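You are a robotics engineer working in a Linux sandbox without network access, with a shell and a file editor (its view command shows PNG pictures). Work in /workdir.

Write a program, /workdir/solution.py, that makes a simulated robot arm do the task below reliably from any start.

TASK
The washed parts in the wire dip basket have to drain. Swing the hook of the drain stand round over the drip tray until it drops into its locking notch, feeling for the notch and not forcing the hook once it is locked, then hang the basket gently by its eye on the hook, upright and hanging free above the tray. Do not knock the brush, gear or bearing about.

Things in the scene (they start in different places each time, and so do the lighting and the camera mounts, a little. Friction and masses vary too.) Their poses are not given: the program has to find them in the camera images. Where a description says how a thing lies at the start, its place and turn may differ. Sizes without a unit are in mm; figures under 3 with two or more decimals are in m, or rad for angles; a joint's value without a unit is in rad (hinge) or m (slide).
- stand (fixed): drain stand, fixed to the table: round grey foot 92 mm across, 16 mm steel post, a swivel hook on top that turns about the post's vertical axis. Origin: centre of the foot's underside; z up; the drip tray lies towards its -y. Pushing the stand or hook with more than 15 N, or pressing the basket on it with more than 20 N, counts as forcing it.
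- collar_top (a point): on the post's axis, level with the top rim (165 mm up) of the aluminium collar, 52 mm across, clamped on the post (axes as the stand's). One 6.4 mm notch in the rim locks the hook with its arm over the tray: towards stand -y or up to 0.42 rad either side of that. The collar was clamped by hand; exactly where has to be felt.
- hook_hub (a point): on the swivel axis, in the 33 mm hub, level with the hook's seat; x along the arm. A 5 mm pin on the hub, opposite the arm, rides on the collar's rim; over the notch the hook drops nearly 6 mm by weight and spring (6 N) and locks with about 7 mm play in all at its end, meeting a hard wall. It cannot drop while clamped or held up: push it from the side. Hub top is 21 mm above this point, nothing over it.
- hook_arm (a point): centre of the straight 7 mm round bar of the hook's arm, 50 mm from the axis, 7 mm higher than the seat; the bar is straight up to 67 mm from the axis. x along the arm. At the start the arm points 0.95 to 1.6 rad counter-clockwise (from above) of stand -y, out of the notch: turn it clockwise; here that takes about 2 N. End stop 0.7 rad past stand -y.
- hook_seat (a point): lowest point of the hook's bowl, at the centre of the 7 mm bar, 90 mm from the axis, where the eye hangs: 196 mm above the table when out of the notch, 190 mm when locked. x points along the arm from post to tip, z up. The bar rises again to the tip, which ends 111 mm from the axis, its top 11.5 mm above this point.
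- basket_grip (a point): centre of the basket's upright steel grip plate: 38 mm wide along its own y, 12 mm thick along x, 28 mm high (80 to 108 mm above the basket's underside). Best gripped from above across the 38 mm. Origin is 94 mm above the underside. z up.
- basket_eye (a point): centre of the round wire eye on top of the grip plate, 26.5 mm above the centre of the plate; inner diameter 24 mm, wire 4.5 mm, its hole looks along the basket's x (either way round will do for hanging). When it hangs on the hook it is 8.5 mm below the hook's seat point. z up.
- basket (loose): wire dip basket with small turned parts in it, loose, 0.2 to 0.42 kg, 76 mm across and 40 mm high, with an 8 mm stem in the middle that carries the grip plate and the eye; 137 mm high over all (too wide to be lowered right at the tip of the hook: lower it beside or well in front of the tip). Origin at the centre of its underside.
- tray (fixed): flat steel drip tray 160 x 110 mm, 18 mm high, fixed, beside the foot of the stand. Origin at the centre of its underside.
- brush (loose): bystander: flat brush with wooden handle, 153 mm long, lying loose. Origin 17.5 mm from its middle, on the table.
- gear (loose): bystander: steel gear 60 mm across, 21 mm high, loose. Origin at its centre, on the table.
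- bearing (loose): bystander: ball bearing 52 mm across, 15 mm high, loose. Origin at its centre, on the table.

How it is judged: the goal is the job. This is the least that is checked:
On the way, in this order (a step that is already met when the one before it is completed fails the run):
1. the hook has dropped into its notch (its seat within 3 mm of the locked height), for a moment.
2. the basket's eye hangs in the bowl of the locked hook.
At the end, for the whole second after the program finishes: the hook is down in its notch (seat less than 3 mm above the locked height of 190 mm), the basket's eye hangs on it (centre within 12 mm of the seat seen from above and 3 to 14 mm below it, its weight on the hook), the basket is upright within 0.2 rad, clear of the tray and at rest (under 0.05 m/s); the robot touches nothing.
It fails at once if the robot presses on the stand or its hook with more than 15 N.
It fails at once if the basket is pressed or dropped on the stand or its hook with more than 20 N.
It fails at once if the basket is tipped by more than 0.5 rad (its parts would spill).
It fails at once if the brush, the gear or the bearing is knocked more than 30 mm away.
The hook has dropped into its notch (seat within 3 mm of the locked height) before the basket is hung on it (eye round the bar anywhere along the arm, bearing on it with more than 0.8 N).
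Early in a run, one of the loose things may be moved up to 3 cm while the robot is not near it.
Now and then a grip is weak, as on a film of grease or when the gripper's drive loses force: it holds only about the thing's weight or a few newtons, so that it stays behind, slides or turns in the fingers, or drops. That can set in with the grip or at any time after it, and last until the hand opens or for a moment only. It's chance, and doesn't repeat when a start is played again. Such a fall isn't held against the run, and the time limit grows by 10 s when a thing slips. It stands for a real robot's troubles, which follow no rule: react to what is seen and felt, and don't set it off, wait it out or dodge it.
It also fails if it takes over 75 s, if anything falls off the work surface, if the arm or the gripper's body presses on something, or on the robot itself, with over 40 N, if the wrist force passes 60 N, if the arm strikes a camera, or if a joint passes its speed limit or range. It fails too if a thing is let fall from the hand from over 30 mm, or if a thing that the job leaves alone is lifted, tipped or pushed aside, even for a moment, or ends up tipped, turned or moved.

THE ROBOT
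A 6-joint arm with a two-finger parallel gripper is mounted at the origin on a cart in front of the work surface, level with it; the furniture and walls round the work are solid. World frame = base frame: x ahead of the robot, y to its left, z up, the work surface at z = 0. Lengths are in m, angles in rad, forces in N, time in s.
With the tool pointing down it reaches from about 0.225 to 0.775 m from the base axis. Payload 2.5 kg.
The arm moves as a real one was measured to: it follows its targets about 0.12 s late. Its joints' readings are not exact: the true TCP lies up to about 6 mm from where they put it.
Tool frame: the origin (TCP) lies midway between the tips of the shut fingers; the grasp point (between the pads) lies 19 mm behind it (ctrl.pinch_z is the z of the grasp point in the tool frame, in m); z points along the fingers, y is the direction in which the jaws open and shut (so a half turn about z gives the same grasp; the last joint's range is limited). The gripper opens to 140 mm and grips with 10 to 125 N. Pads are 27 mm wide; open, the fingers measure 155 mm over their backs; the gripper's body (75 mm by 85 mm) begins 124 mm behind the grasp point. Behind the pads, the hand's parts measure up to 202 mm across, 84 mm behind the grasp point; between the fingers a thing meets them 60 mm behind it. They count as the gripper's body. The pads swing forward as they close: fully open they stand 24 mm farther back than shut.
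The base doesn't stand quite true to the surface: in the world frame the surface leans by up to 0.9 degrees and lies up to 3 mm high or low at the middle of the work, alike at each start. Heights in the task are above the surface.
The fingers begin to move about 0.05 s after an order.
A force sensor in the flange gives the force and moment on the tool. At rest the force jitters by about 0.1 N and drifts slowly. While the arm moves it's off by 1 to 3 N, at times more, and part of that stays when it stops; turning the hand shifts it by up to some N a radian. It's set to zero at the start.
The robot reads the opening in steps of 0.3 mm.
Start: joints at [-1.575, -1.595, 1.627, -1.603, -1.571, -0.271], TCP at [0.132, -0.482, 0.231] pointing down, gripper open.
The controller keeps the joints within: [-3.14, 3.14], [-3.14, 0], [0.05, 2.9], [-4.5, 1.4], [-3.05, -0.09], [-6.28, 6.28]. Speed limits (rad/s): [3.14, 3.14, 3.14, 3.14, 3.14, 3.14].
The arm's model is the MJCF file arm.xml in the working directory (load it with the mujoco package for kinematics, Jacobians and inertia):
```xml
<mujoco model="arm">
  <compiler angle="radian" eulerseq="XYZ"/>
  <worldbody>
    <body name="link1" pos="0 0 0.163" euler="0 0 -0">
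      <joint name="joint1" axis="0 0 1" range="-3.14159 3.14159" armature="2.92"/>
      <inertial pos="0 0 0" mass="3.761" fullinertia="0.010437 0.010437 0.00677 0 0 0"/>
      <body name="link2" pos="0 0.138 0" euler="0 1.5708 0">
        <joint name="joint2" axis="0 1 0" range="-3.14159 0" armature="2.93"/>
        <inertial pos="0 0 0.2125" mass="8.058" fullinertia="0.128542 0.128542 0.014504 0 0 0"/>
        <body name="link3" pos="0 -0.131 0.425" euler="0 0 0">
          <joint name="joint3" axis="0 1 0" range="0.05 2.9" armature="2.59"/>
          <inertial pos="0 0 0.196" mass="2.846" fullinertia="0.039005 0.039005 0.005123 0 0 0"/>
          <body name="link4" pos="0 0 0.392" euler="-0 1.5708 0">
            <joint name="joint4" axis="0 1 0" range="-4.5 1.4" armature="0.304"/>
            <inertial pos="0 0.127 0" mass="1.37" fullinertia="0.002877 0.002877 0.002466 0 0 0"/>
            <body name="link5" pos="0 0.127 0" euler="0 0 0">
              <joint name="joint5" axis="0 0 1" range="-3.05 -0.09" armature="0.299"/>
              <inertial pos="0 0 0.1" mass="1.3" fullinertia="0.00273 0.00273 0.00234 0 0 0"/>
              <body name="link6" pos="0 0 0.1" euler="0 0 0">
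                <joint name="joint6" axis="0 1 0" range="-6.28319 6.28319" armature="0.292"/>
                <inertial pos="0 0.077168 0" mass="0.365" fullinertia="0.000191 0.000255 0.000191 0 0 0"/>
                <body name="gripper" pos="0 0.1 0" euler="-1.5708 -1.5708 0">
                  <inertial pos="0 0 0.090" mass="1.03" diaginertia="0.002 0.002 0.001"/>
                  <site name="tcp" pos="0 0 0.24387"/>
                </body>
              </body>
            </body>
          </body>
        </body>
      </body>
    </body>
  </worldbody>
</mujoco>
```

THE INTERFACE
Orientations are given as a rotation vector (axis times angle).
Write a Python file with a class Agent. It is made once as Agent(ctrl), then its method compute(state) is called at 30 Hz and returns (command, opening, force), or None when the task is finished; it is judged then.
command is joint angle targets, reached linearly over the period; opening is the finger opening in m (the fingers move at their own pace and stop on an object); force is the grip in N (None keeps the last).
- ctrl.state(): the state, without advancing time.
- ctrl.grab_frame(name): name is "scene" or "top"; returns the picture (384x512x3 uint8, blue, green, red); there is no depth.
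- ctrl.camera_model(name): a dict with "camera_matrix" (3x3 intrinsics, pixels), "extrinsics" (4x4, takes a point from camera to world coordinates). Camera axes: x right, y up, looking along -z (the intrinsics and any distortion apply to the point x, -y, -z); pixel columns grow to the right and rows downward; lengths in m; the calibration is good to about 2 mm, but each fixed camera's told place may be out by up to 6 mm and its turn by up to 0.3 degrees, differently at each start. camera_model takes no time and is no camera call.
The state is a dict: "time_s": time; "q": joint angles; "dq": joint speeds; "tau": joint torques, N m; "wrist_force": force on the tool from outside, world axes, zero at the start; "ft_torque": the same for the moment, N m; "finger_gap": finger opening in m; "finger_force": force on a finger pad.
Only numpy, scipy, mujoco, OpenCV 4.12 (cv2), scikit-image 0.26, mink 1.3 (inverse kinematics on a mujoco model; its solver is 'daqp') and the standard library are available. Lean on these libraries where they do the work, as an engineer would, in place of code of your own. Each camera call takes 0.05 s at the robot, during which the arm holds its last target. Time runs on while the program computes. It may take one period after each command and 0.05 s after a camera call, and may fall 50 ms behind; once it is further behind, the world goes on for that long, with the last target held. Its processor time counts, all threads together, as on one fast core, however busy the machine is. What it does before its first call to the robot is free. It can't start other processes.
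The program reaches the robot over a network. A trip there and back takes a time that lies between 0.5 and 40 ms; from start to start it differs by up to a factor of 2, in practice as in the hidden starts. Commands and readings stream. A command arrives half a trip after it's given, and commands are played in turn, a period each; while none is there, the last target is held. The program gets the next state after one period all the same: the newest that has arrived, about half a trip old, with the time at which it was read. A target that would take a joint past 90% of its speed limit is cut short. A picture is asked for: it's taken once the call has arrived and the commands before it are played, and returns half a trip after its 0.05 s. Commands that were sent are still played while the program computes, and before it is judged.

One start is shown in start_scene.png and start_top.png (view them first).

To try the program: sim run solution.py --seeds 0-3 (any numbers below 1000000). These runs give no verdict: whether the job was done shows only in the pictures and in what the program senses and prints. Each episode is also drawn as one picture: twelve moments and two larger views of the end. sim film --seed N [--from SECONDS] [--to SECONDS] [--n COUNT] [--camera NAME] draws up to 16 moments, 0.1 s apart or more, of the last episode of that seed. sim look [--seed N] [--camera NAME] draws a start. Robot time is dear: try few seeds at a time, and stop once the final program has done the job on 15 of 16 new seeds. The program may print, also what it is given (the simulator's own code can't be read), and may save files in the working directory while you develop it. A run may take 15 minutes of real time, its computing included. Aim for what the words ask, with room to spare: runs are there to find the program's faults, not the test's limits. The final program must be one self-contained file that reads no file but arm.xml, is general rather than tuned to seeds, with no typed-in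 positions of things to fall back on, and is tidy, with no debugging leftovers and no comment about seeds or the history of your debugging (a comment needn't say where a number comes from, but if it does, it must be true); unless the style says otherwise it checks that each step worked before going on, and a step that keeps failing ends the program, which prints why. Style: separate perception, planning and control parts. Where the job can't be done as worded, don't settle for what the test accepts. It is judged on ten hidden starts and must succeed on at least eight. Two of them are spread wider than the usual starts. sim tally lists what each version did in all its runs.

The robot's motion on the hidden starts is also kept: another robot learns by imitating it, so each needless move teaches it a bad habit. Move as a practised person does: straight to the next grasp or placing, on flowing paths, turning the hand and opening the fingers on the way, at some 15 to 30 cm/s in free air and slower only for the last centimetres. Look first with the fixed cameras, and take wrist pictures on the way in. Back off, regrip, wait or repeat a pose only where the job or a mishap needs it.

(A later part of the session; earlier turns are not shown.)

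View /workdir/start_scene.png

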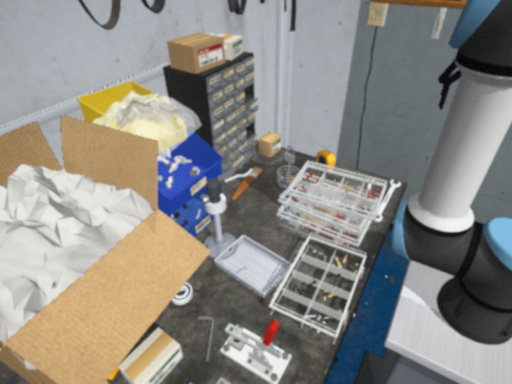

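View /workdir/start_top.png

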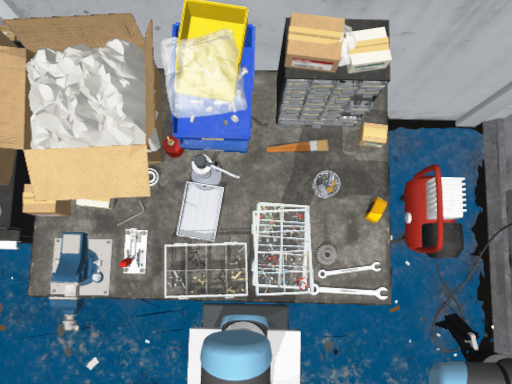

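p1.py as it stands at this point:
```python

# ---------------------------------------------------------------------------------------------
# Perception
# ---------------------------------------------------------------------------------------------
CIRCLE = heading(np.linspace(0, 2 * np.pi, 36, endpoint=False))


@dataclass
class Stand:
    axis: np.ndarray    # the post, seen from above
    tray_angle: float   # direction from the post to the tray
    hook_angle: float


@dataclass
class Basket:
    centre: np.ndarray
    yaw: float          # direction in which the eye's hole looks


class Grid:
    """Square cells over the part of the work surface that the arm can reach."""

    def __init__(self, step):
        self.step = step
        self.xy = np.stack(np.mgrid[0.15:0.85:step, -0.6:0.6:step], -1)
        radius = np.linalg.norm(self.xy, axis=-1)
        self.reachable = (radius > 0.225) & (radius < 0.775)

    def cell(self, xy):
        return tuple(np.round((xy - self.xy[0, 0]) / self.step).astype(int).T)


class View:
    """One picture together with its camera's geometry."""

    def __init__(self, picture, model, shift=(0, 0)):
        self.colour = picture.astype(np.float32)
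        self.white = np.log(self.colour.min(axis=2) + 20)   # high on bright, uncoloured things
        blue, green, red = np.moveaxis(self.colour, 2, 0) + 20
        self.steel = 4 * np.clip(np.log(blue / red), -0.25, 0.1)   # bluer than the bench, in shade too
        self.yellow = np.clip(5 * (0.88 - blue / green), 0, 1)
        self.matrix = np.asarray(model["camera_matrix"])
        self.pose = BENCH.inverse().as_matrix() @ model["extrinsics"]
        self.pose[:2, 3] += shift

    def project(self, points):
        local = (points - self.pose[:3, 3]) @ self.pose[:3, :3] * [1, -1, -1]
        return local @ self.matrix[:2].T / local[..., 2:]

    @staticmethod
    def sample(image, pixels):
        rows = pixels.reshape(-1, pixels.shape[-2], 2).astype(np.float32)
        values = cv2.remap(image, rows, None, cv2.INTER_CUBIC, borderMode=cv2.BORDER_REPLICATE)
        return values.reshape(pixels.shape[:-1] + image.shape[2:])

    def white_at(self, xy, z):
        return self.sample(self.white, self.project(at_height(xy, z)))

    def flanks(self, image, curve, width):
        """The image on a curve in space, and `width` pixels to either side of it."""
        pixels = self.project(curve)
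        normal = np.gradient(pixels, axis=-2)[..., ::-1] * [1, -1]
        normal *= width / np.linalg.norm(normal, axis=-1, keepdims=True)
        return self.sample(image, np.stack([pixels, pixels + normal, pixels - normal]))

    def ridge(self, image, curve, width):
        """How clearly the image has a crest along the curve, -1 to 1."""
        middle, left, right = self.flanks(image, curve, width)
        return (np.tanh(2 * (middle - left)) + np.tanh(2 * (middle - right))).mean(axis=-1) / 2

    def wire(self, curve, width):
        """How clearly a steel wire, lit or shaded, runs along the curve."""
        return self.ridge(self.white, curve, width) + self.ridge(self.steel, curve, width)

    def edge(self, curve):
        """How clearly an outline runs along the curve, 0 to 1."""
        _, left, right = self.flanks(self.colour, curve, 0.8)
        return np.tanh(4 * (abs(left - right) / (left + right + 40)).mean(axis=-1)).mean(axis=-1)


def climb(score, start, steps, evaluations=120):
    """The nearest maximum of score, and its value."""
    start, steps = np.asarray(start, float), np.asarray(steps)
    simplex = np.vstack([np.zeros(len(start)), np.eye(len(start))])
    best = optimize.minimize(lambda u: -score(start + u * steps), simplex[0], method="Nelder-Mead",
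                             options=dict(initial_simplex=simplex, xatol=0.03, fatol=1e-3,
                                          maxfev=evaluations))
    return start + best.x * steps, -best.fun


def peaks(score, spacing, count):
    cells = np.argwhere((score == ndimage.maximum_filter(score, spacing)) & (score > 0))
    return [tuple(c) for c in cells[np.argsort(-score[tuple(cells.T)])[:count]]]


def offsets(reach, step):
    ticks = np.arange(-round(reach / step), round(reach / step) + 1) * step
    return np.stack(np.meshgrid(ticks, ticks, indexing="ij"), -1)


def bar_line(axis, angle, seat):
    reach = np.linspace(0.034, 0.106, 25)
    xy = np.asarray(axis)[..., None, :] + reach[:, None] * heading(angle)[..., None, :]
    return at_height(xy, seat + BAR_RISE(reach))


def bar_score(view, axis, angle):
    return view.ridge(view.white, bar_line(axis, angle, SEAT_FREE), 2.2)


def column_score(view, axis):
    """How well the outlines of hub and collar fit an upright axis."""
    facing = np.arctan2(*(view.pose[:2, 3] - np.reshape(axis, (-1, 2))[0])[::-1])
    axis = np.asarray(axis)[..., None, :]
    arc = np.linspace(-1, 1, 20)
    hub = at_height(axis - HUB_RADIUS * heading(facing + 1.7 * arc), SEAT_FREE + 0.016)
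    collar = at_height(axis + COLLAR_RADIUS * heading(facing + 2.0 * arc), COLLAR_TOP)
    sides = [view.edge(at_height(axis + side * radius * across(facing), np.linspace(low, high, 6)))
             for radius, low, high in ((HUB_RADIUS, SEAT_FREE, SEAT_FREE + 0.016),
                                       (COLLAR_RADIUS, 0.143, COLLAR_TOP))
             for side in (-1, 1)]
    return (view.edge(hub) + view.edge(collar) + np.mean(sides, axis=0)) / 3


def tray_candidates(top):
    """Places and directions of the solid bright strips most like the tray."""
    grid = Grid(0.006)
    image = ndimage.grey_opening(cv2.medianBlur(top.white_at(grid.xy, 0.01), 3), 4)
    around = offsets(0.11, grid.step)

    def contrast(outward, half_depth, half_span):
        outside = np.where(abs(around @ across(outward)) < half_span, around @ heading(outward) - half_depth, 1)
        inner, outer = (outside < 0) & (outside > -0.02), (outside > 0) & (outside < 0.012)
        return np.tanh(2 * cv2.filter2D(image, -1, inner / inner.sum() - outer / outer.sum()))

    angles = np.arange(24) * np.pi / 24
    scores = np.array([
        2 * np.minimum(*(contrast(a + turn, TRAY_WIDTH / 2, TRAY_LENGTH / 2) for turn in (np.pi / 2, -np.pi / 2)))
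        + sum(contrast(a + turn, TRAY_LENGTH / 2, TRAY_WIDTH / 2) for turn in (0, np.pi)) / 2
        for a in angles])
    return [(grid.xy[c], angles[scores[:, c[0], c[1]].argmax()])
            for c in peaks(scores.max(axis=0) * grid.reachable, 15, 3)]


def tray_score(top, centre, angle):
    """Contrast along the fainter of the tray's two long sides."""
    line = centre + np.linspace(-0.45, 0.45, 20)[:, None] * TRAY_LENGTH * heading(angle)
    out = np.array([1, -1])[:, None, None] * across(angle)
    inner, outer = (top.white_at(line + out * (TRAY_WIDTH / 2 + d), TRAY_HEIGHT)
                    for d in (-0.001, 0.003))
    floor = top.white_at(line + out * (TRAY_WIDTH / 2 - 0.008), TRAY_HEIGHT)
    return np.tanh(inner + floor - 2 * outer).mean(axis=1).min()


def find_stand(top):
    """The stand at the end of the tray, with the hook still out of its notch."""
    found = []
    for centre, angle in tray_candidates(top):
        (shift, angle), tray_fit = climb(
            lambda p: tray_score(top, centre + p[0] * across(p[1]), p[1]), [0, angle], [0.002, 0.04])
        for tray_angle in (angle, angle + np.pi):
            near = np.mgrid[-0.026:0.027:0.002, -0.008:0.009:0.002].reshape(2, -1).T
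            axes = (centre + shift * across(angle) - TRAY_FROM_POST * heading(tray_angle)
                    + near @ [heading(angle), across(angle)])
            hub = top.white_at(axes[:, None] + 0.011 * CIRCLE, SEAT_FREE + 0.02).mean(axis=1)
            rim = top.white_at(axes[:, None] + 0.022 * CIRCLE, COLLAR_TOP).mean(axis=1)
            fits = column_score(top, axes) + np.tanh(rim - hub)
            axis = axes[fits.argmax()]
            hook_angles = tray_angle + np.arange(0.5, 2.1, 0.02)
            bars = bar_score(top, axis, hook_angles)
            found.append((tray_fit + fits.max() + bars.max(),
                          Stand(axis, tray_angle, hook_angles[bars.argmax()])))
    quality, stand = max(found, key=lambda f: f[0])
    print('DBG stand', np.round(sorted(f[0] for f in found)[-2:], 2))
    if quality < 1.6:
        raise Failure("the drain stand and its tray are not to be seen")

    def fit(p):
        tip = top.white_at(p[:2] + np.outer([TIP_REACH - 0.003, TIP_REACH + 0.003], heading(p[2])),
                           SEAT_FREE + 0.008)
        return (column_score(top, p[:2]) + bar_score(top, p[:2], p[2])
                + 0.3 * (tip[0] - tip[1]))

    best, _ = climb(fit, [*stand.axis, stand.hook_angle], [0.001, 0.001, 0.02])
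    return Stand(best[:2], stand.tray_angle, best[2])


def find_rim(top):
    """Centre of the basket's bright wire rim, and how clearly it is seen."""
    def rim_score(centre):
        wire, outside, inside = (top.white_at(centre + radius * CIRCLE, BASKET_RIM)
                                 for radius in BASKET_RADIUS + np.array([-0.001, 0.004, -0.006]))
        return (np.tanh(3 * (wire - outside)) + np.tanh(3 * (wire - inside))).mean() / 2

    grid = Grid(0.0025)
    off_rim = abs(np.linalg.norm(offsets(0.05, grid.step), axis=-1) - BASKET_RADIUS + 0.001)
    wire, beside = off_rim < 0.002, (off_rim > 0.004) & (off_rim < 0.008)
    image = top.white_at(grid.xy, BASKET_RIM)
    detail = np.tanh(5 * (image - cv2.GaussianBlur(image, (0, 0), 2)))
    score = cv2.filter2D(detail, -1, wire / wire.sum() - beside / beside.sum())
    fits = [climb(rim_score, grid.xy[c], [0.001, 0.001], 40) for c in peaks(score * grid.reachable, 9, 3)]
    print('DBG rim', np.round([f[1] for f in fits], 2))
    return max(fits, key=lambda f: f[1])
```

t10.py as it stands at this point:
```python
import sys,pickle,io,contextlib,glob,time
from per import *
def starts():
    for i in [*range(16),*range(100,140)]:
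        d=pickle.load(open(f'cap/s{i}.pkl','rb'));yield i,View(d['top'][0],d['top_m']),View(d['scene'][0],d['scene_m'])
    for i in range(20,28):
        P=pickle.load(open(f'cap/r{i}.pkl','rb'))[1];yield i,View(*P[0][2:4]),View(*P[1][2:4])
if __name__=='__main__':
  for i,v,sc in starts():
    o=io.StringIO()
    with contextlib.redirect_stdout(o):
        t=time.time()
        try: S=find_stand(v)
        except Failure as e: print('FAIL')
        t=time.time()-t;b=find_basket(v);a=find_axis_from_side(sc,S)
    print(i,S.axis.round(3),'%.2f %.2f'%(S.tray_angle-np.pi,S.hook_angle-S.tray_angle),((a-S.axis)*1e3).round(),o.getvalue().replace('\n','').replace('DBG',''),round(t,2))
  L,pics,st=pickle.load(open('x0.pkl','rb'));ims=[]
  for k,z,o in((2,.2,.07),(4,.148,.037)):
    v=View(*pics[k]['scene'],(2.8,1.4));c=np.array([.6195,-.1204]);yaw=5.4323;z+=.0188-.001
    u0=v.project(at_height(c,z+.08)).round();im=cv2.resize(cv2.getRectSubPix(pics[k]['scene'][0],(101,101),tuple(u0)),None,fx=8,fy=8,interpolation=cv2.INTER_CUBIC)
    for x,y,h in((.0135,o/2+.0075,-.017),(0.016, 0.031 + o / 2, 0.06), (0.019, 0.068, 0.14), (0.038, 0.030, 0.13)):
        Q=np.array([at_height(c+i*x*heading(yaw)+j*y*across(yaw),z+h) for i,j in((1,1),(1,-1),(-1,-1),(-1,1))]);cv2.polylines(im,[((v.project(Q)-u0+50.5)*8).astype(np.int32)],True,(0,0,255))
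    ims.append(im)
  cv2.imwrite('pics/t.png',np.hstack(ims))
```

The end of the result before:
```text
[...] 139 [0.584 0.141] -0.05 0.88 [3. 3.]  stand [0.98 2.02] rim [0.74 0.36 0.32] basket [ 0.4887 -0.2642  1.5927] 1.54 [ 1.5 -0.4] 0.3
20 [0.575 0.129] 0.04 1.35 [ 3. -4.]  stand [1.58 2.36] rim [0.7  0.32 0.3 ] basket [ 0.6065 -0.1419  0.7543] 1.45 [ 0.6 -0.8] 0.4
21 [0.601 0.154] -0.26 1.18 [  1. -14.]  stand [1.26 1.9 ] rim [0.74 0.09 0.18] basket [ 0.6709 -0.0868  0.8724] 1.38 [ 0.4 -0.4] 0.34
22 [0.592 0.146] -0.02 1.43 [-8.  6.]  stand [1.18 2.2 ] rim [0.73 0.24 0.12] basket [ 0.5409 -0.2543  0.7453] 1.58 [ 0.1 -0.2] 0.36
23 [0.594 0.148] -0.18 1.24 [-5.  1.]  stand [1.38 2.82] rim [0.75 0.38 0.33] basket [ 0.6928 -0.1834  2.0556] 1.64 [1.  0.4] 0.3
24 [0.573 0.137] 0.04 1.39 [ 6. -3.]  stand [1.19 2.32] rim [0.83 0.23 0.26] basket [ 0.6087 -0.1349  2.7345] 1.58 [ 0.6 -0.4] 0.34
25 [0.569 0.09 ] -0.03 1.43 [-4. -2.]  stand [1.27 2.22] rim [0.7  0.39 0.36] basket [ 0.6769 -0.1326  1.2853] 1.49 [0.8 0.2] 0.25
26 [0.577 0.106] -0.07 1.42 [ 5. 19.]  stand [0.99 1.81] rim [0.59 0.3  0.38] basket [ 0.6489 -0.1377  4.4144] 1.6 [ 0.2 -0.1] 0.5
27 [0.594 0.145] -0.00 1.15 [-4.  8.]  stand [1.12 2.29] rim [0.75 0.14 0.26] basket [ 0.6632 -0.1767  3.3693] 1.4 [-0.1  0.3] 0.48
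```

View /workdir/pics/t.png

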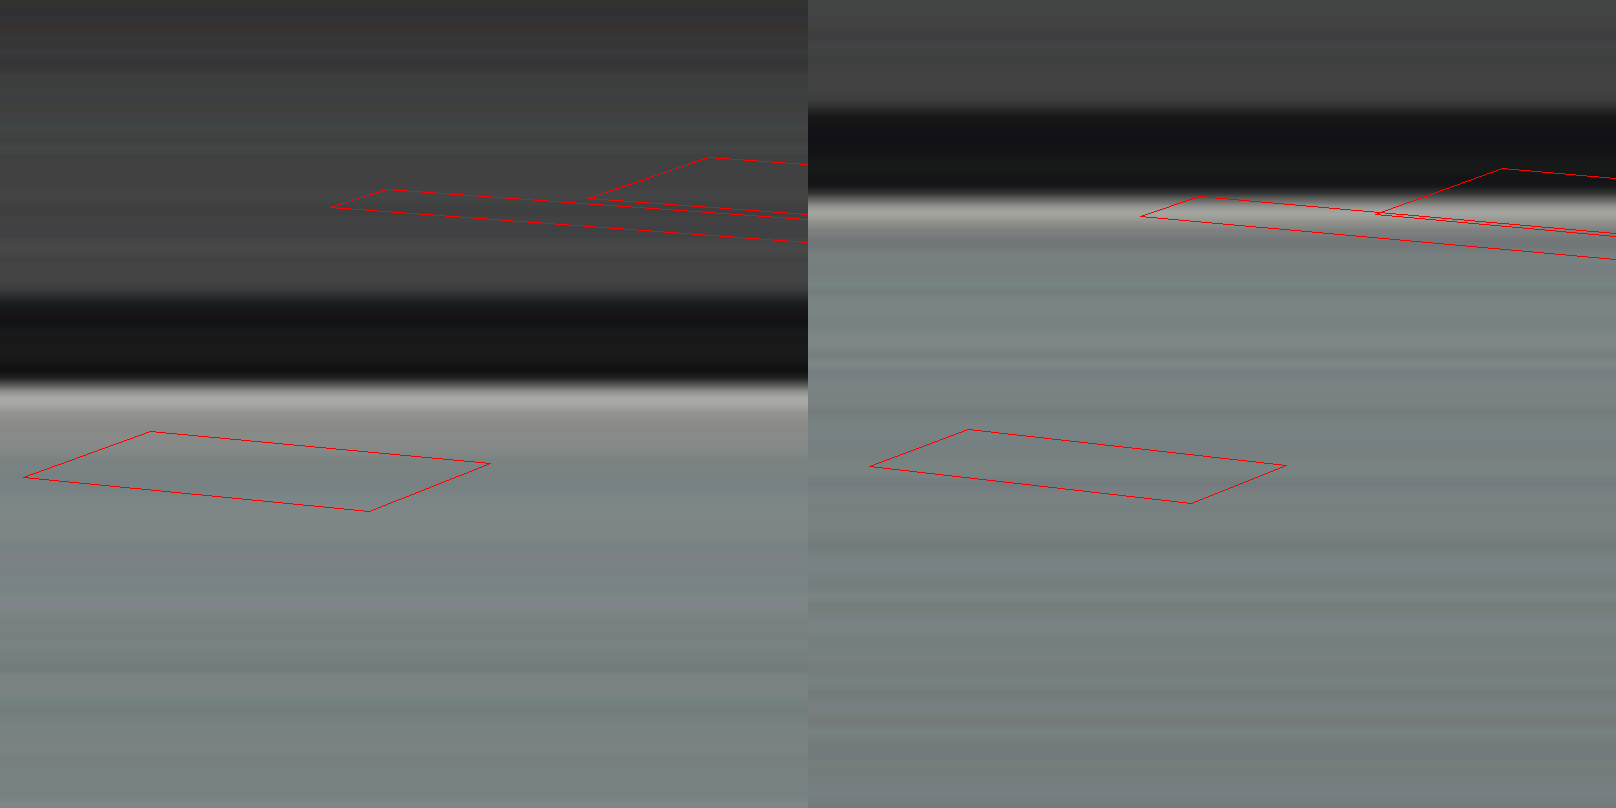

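```bash
cd /workdir; python3 - <<'E'
s=open('p1.py').read()
a=s.index('def tray_score');b=s.index('            hub = top.white_at')
s=s[:a]+'''def fit_tray(top, centre, angle):
    """Aligns a tray with the edges of its long sides; returns centre, angle and their contrast."""
    shifts, angles = np.mgrid[-0.014:0.015:0.001, angle - 0.24:angle + 0.25:0.02].reshape(2, -1, 1)
    centres = centre + shifts[..., None] * across(angles)
    lines = centres + np.linspace(-0.45, 0.45, 14)[:, None] * TRAY_LENGTH * heading(angles)
    out = np.array([across(angles), -across(angles)])
    floor, wall, bench = (top.white_at(lines + out * (TRAY_WIDTH / 2 + d), TRAY_HEIGHT)
                          for d in (-0.008, -0.001, 0.003))
    sides = np.tanh(floor + wall - 2 * bench).mean(axis=-1)
    best = sides.sum(axis=0).argmax()
    return centres[best, 0], angles[best, 0], sides[:, best].min()


def find_stand(top):
    """The stand at the end of the tray, with the hook still out of its notch."""
    found = []
    near = np.mgrid[-0.026:0.027:0.002, -0.008:0.009:0.002].reshape(2, -1).T
    for candidate in tray_candidates(top):
        centre, angle, tray_fit = fit_tray(top, *candidate)
        for tray_angle in (angle, angle + np.pi):
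            axes = centre - TRAY_FROM_POST * heading(tray_angle) + near @ [heading(angle), across(angle)]
'''+s[b:]
s=s.replace('quality < 1.6','quality < 1.8')
open('p1.py','w').write(s)
E
cat p0.py p1.py p2.py p3.py p4.py p5.py > per.py; sed -i 's/(2.8,1.4)/(.0028,.0014)/; s/;b=find_basket(v);a=/;k=[np.linalg.norm(c-S.axis-.105*heading(S.tray_angle)) for c,_ in tray_candidates(v)];print("rank",np.argmin(k),round(min(k)*1e3));a=/' t10.py; python3 t10.py
```

View /workdir/pics/t.png

```text
0 [0.594 0.117] -0.19 1.48 [-8. -5.]  stand [1.26 2.43]rank 0 6 0.26
1 [0.587 0.177] 0.17 1.47 [ 5. -4.]  stand [1.52 2.34]rank 0 5 0.29
2 [0.582 0.121] -0.19 1.35 [-11.   7.]  stand [1.33 2.53]rank 0 14 0.5
3 [0.572 0.11 ] 0.00 1.24 [4. 3.]  stand [1.3 2.7]rank 0 5 0.32
4 [0.595 0.14 ] -0.19 1.56 [ 9. -5.]  stand [1.41 2.52]rank 0 7 0.22
5 [0.595 0.167] -0.11 1.40 [ 9. -4.]  stand [1.29 2.56]rank 0 5 0.66
6 [0.588 0.122] -0.06 1.00 [ 7. -2.]  stand [1.35 2.46]rank 0 9 0.46
7 [0.59  0.176] -0.08 1.13 [-6.  2.]  stand [1.36 2.74]rank 0 6 0.58
8 [0.579 0.182] 0.11 1.11 [ 8. -2.]  stand [1.28 2.7 ]rank 0 7 0.55
9 [0.607 0.137] 0.13 1.24 [-10.  -2.]  stand [1.83 2.45]rank 0 5 0.29
10 [0.601 0.154] -0.11 1.47 [ 2. -4.]  stand [1.3  2.37]rank 1 5 0.39
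11 [0.566 0.137] -0.21 1.21 [ 4. -1.]  stand [1.45 2.76]rank 0 8 0.57
12 [0.577 0.184] -0.15 0.98 [ 1. -5.]  stand [1.23 2.36]rank 0 5 0.36
13 [0.602 0.174] -0.13 1.18 [-5. -6.]  stand [1.41 2.52]rank 0 2 0.52
14 [0.596 0.132] 0.17 1.40 [ 3. -6.]  stand [1.34 2.6 ]rank 1 6 0.27
15 [0.592 0.172] -0.18 1.46 [-6. -4.]  stand [1.09 2.38]rank 0 9 0.43
100 [0.594 0.131] -0.15 1.58 [9. 0.]  stand [1.17 2.29]rank 0 11 0.27
101 [0.601 0.124] 0.02 1.50 [5. 4.]  stand [1.44 2.39]rank 0 3 0.35
102 [0.58  0.151] -0.08 1.03 [-8. -4.]  stand [1.11 2.18]rank 0 8 0.28
103 [0.578 0.123] 0.15 1.27 [ -0. -16.]  stand [1.18 2.45]rank 1 8 0.71
104 [0.59  0.157] -0.15 1.00 [ 8. -1.]  stand [1.57 2.37]rank 0 6 0.46
105 [0.596 0.194] 0.00 1.31 [  2. -18.]  stand [1.56 2.7 ]rank 0 6 0.34
106 [0.599 0.09 ] -0.04 1.39 [ 9. -2.]  stand [1.21 2.44]rank 0 5 0.23
107 [0.592 0.132] 0.11 1.08 [3. 3.]  stand [1.87 2.5 ]rank 0 7 0.49
108 [0.599 0.146] -0.04 1.28 [-4. -1.]  stand [1.36 2.66]rank 0 10 0.49
109 [0.587 0.15 ] -0.06 1.60 [ 2. 16.]  stand [1.44 2.83]rank 0 3 0.27
110 [0.59  0.139] 0.00 1.30 [ 7. -0.]  stand [1.28 2.66]rank 0 1 0.34
111 [0.573 0.101] 0.10 1.13 [-1.  2.]  stand [1.37 2.31]rank 0 9 0.25
112 [0.573 0.178] -0.21 1.01 [  5. -11.]  stand [1.19 2.39]rank 1 9 0.46
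113 [0.575 0.107] 0.02 1.30 [-4. -3.]  stand [1.15 2.41]rank 0 5 0.37
114 [0.58  0.147] 0.09 1.05 [9. 9.]  stand [1.42 2.54]rank 0 8 0.25
115 [0.59  0.147] 0.11 1.06 [10. -9.]  stand [1.51 2.47]rank 0 6 0.3
116 [0.572 0.178] 0.17 1.16 [ 1. -3.]  stand [1.18 2.4 ]rank 0 8 0.28
117 [0.595 0.127] -0.06 1.52 [-5. -5.]  stand [1.4  2.29]rank 0 5 0.44
118 [0.598 0.18 ] -0.09 0.97 [-5.  1.]  stand [1.41 2.54]rank 0 7 0.47
119 [0.603 0.153] -0.17 1.07 [ -2. -14.]  stand [1.38 2.7 ]rank 0 8 0.28
120 [0.596 0.09 ] 0.06 0.98 [ 7. -2.]  stand [1.86 2.54]rank 0 1 0.25
121 [0.584 0.113] 0.02 1.49 [ 1. 10.]  stand [1.14 2.36]rank 0 3 0.22
122 [0.591 0.099] -0.15 1.00 [2. 6.]  stand [1.35 2.6 ]rank 0 10 0.3
123 [0.595 0.165] -0.13 1.30 [ -5. -11.]  stand [1.35 2.46]rank 1 2 0.4
124 [0.604 0.165] 0.11 1.15 [-4.  3.]  stand [1.26 2.61]rank 0 3 0.53
125 [0.594 0.137] -0.10 1.33 [ 6. -8.]  stand [1.13 2.46]rank 0 4 0.64
126 [0.568 0.178] 0.21 1.46 [3. 2.]  stand [1.53 2.56]rank 0 4 0.32
127 [0.573 0.115] 0.19 1.51 [-5. -7.]  stand [1.16 2.32]rank 0 8 0.5
128 [0.59  0.136] 0.00 1.48 [-2.  2.]  stand [1.38 2.48]rank 0 8 0.29
129 [0.579 0.113] 0.15 1.09 [ 7. -9.]  stand [1.42 2.18]rank 0 15 0.27
130 [0.584 0.102] -0.04 1.23 [-4. -5.]  stand [1.35 2.56]rank 0 11 0.37
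131 [0.589 0.147] -0.13 1.46 [1. 5.]  stand [1.5  2.44]rank 0 5 0.32
132 [0.577 0.162] 0.19 1.56 [-5. -2.]  stand [1.45 2.44]rank 0 6 0.23
133 [0.606 0.143] 0.06 1.41 [ 2. -4.]  stand [1.28 2.29]rank 0 4 0.46
134 [0.601 0.13 ] 0.11 1.35 [-4.  7.]  stand [1.42 2.61]rank 0 2 0.34
135 [0.589 0.139] 0.20 1.31 [4. 8.]  stand [1.29 2.33]rank 1 12 0.26
136 [0.577 0.105] -0.06 1.30 [  2. -11.]  stand [1.08 2.33]rank 0 5 0.22
137 [0.591 0.148] 0.04 1.52 [ 1. -2.]  stand [1.52 2.58]rank 0 1 0.4
138 [0.588 0.16 ] 0.15 1.21 [-5.  3.]  stand [1.29 2.46]rank 0 8 0.53
139 [0.584 0.141] -0.19 1.02 [3. 3.]  stand [1.29 2.41]rank 0 5 0.58
20 [0.575 0.129] 0.04 1.35 [ 3. -4.]  stand [1.51 2.28]rank 0 9 0.21
21 [0.601 0.154] -0.18 1.10 [  1. -15.]  stand [1.45 2.14]rank 0 6 0.23
22 [0.592 0.146] 0.08 1.33 [-7.  6.]  stand [1.41 2.52]rank 0 7 0.22
23 [0.593 0.148] -0.19 1.25 [-5.  1.]  stand [1.34 2.76]rank 0 4 0.34
24 [0.573 0.137] -0.02 1.45 [ 6. -3.]  stand [1.36 2.45]rank 0 7 0.25
25 [0.569 0.09 ] -0.04 1.43 [-4. -2.]  stand [1.18 2.1 ]rank 1 9 0.36
26 [0.579 0.116] 0.06 1.31 [2. 8.]  stand [1.17 2.53]rank 0 15 0.23
27 [0.594 0.145] -0.08 1.23 [-4.  8.]  stand [1.46 2.55]rank 0 5 0.31
```

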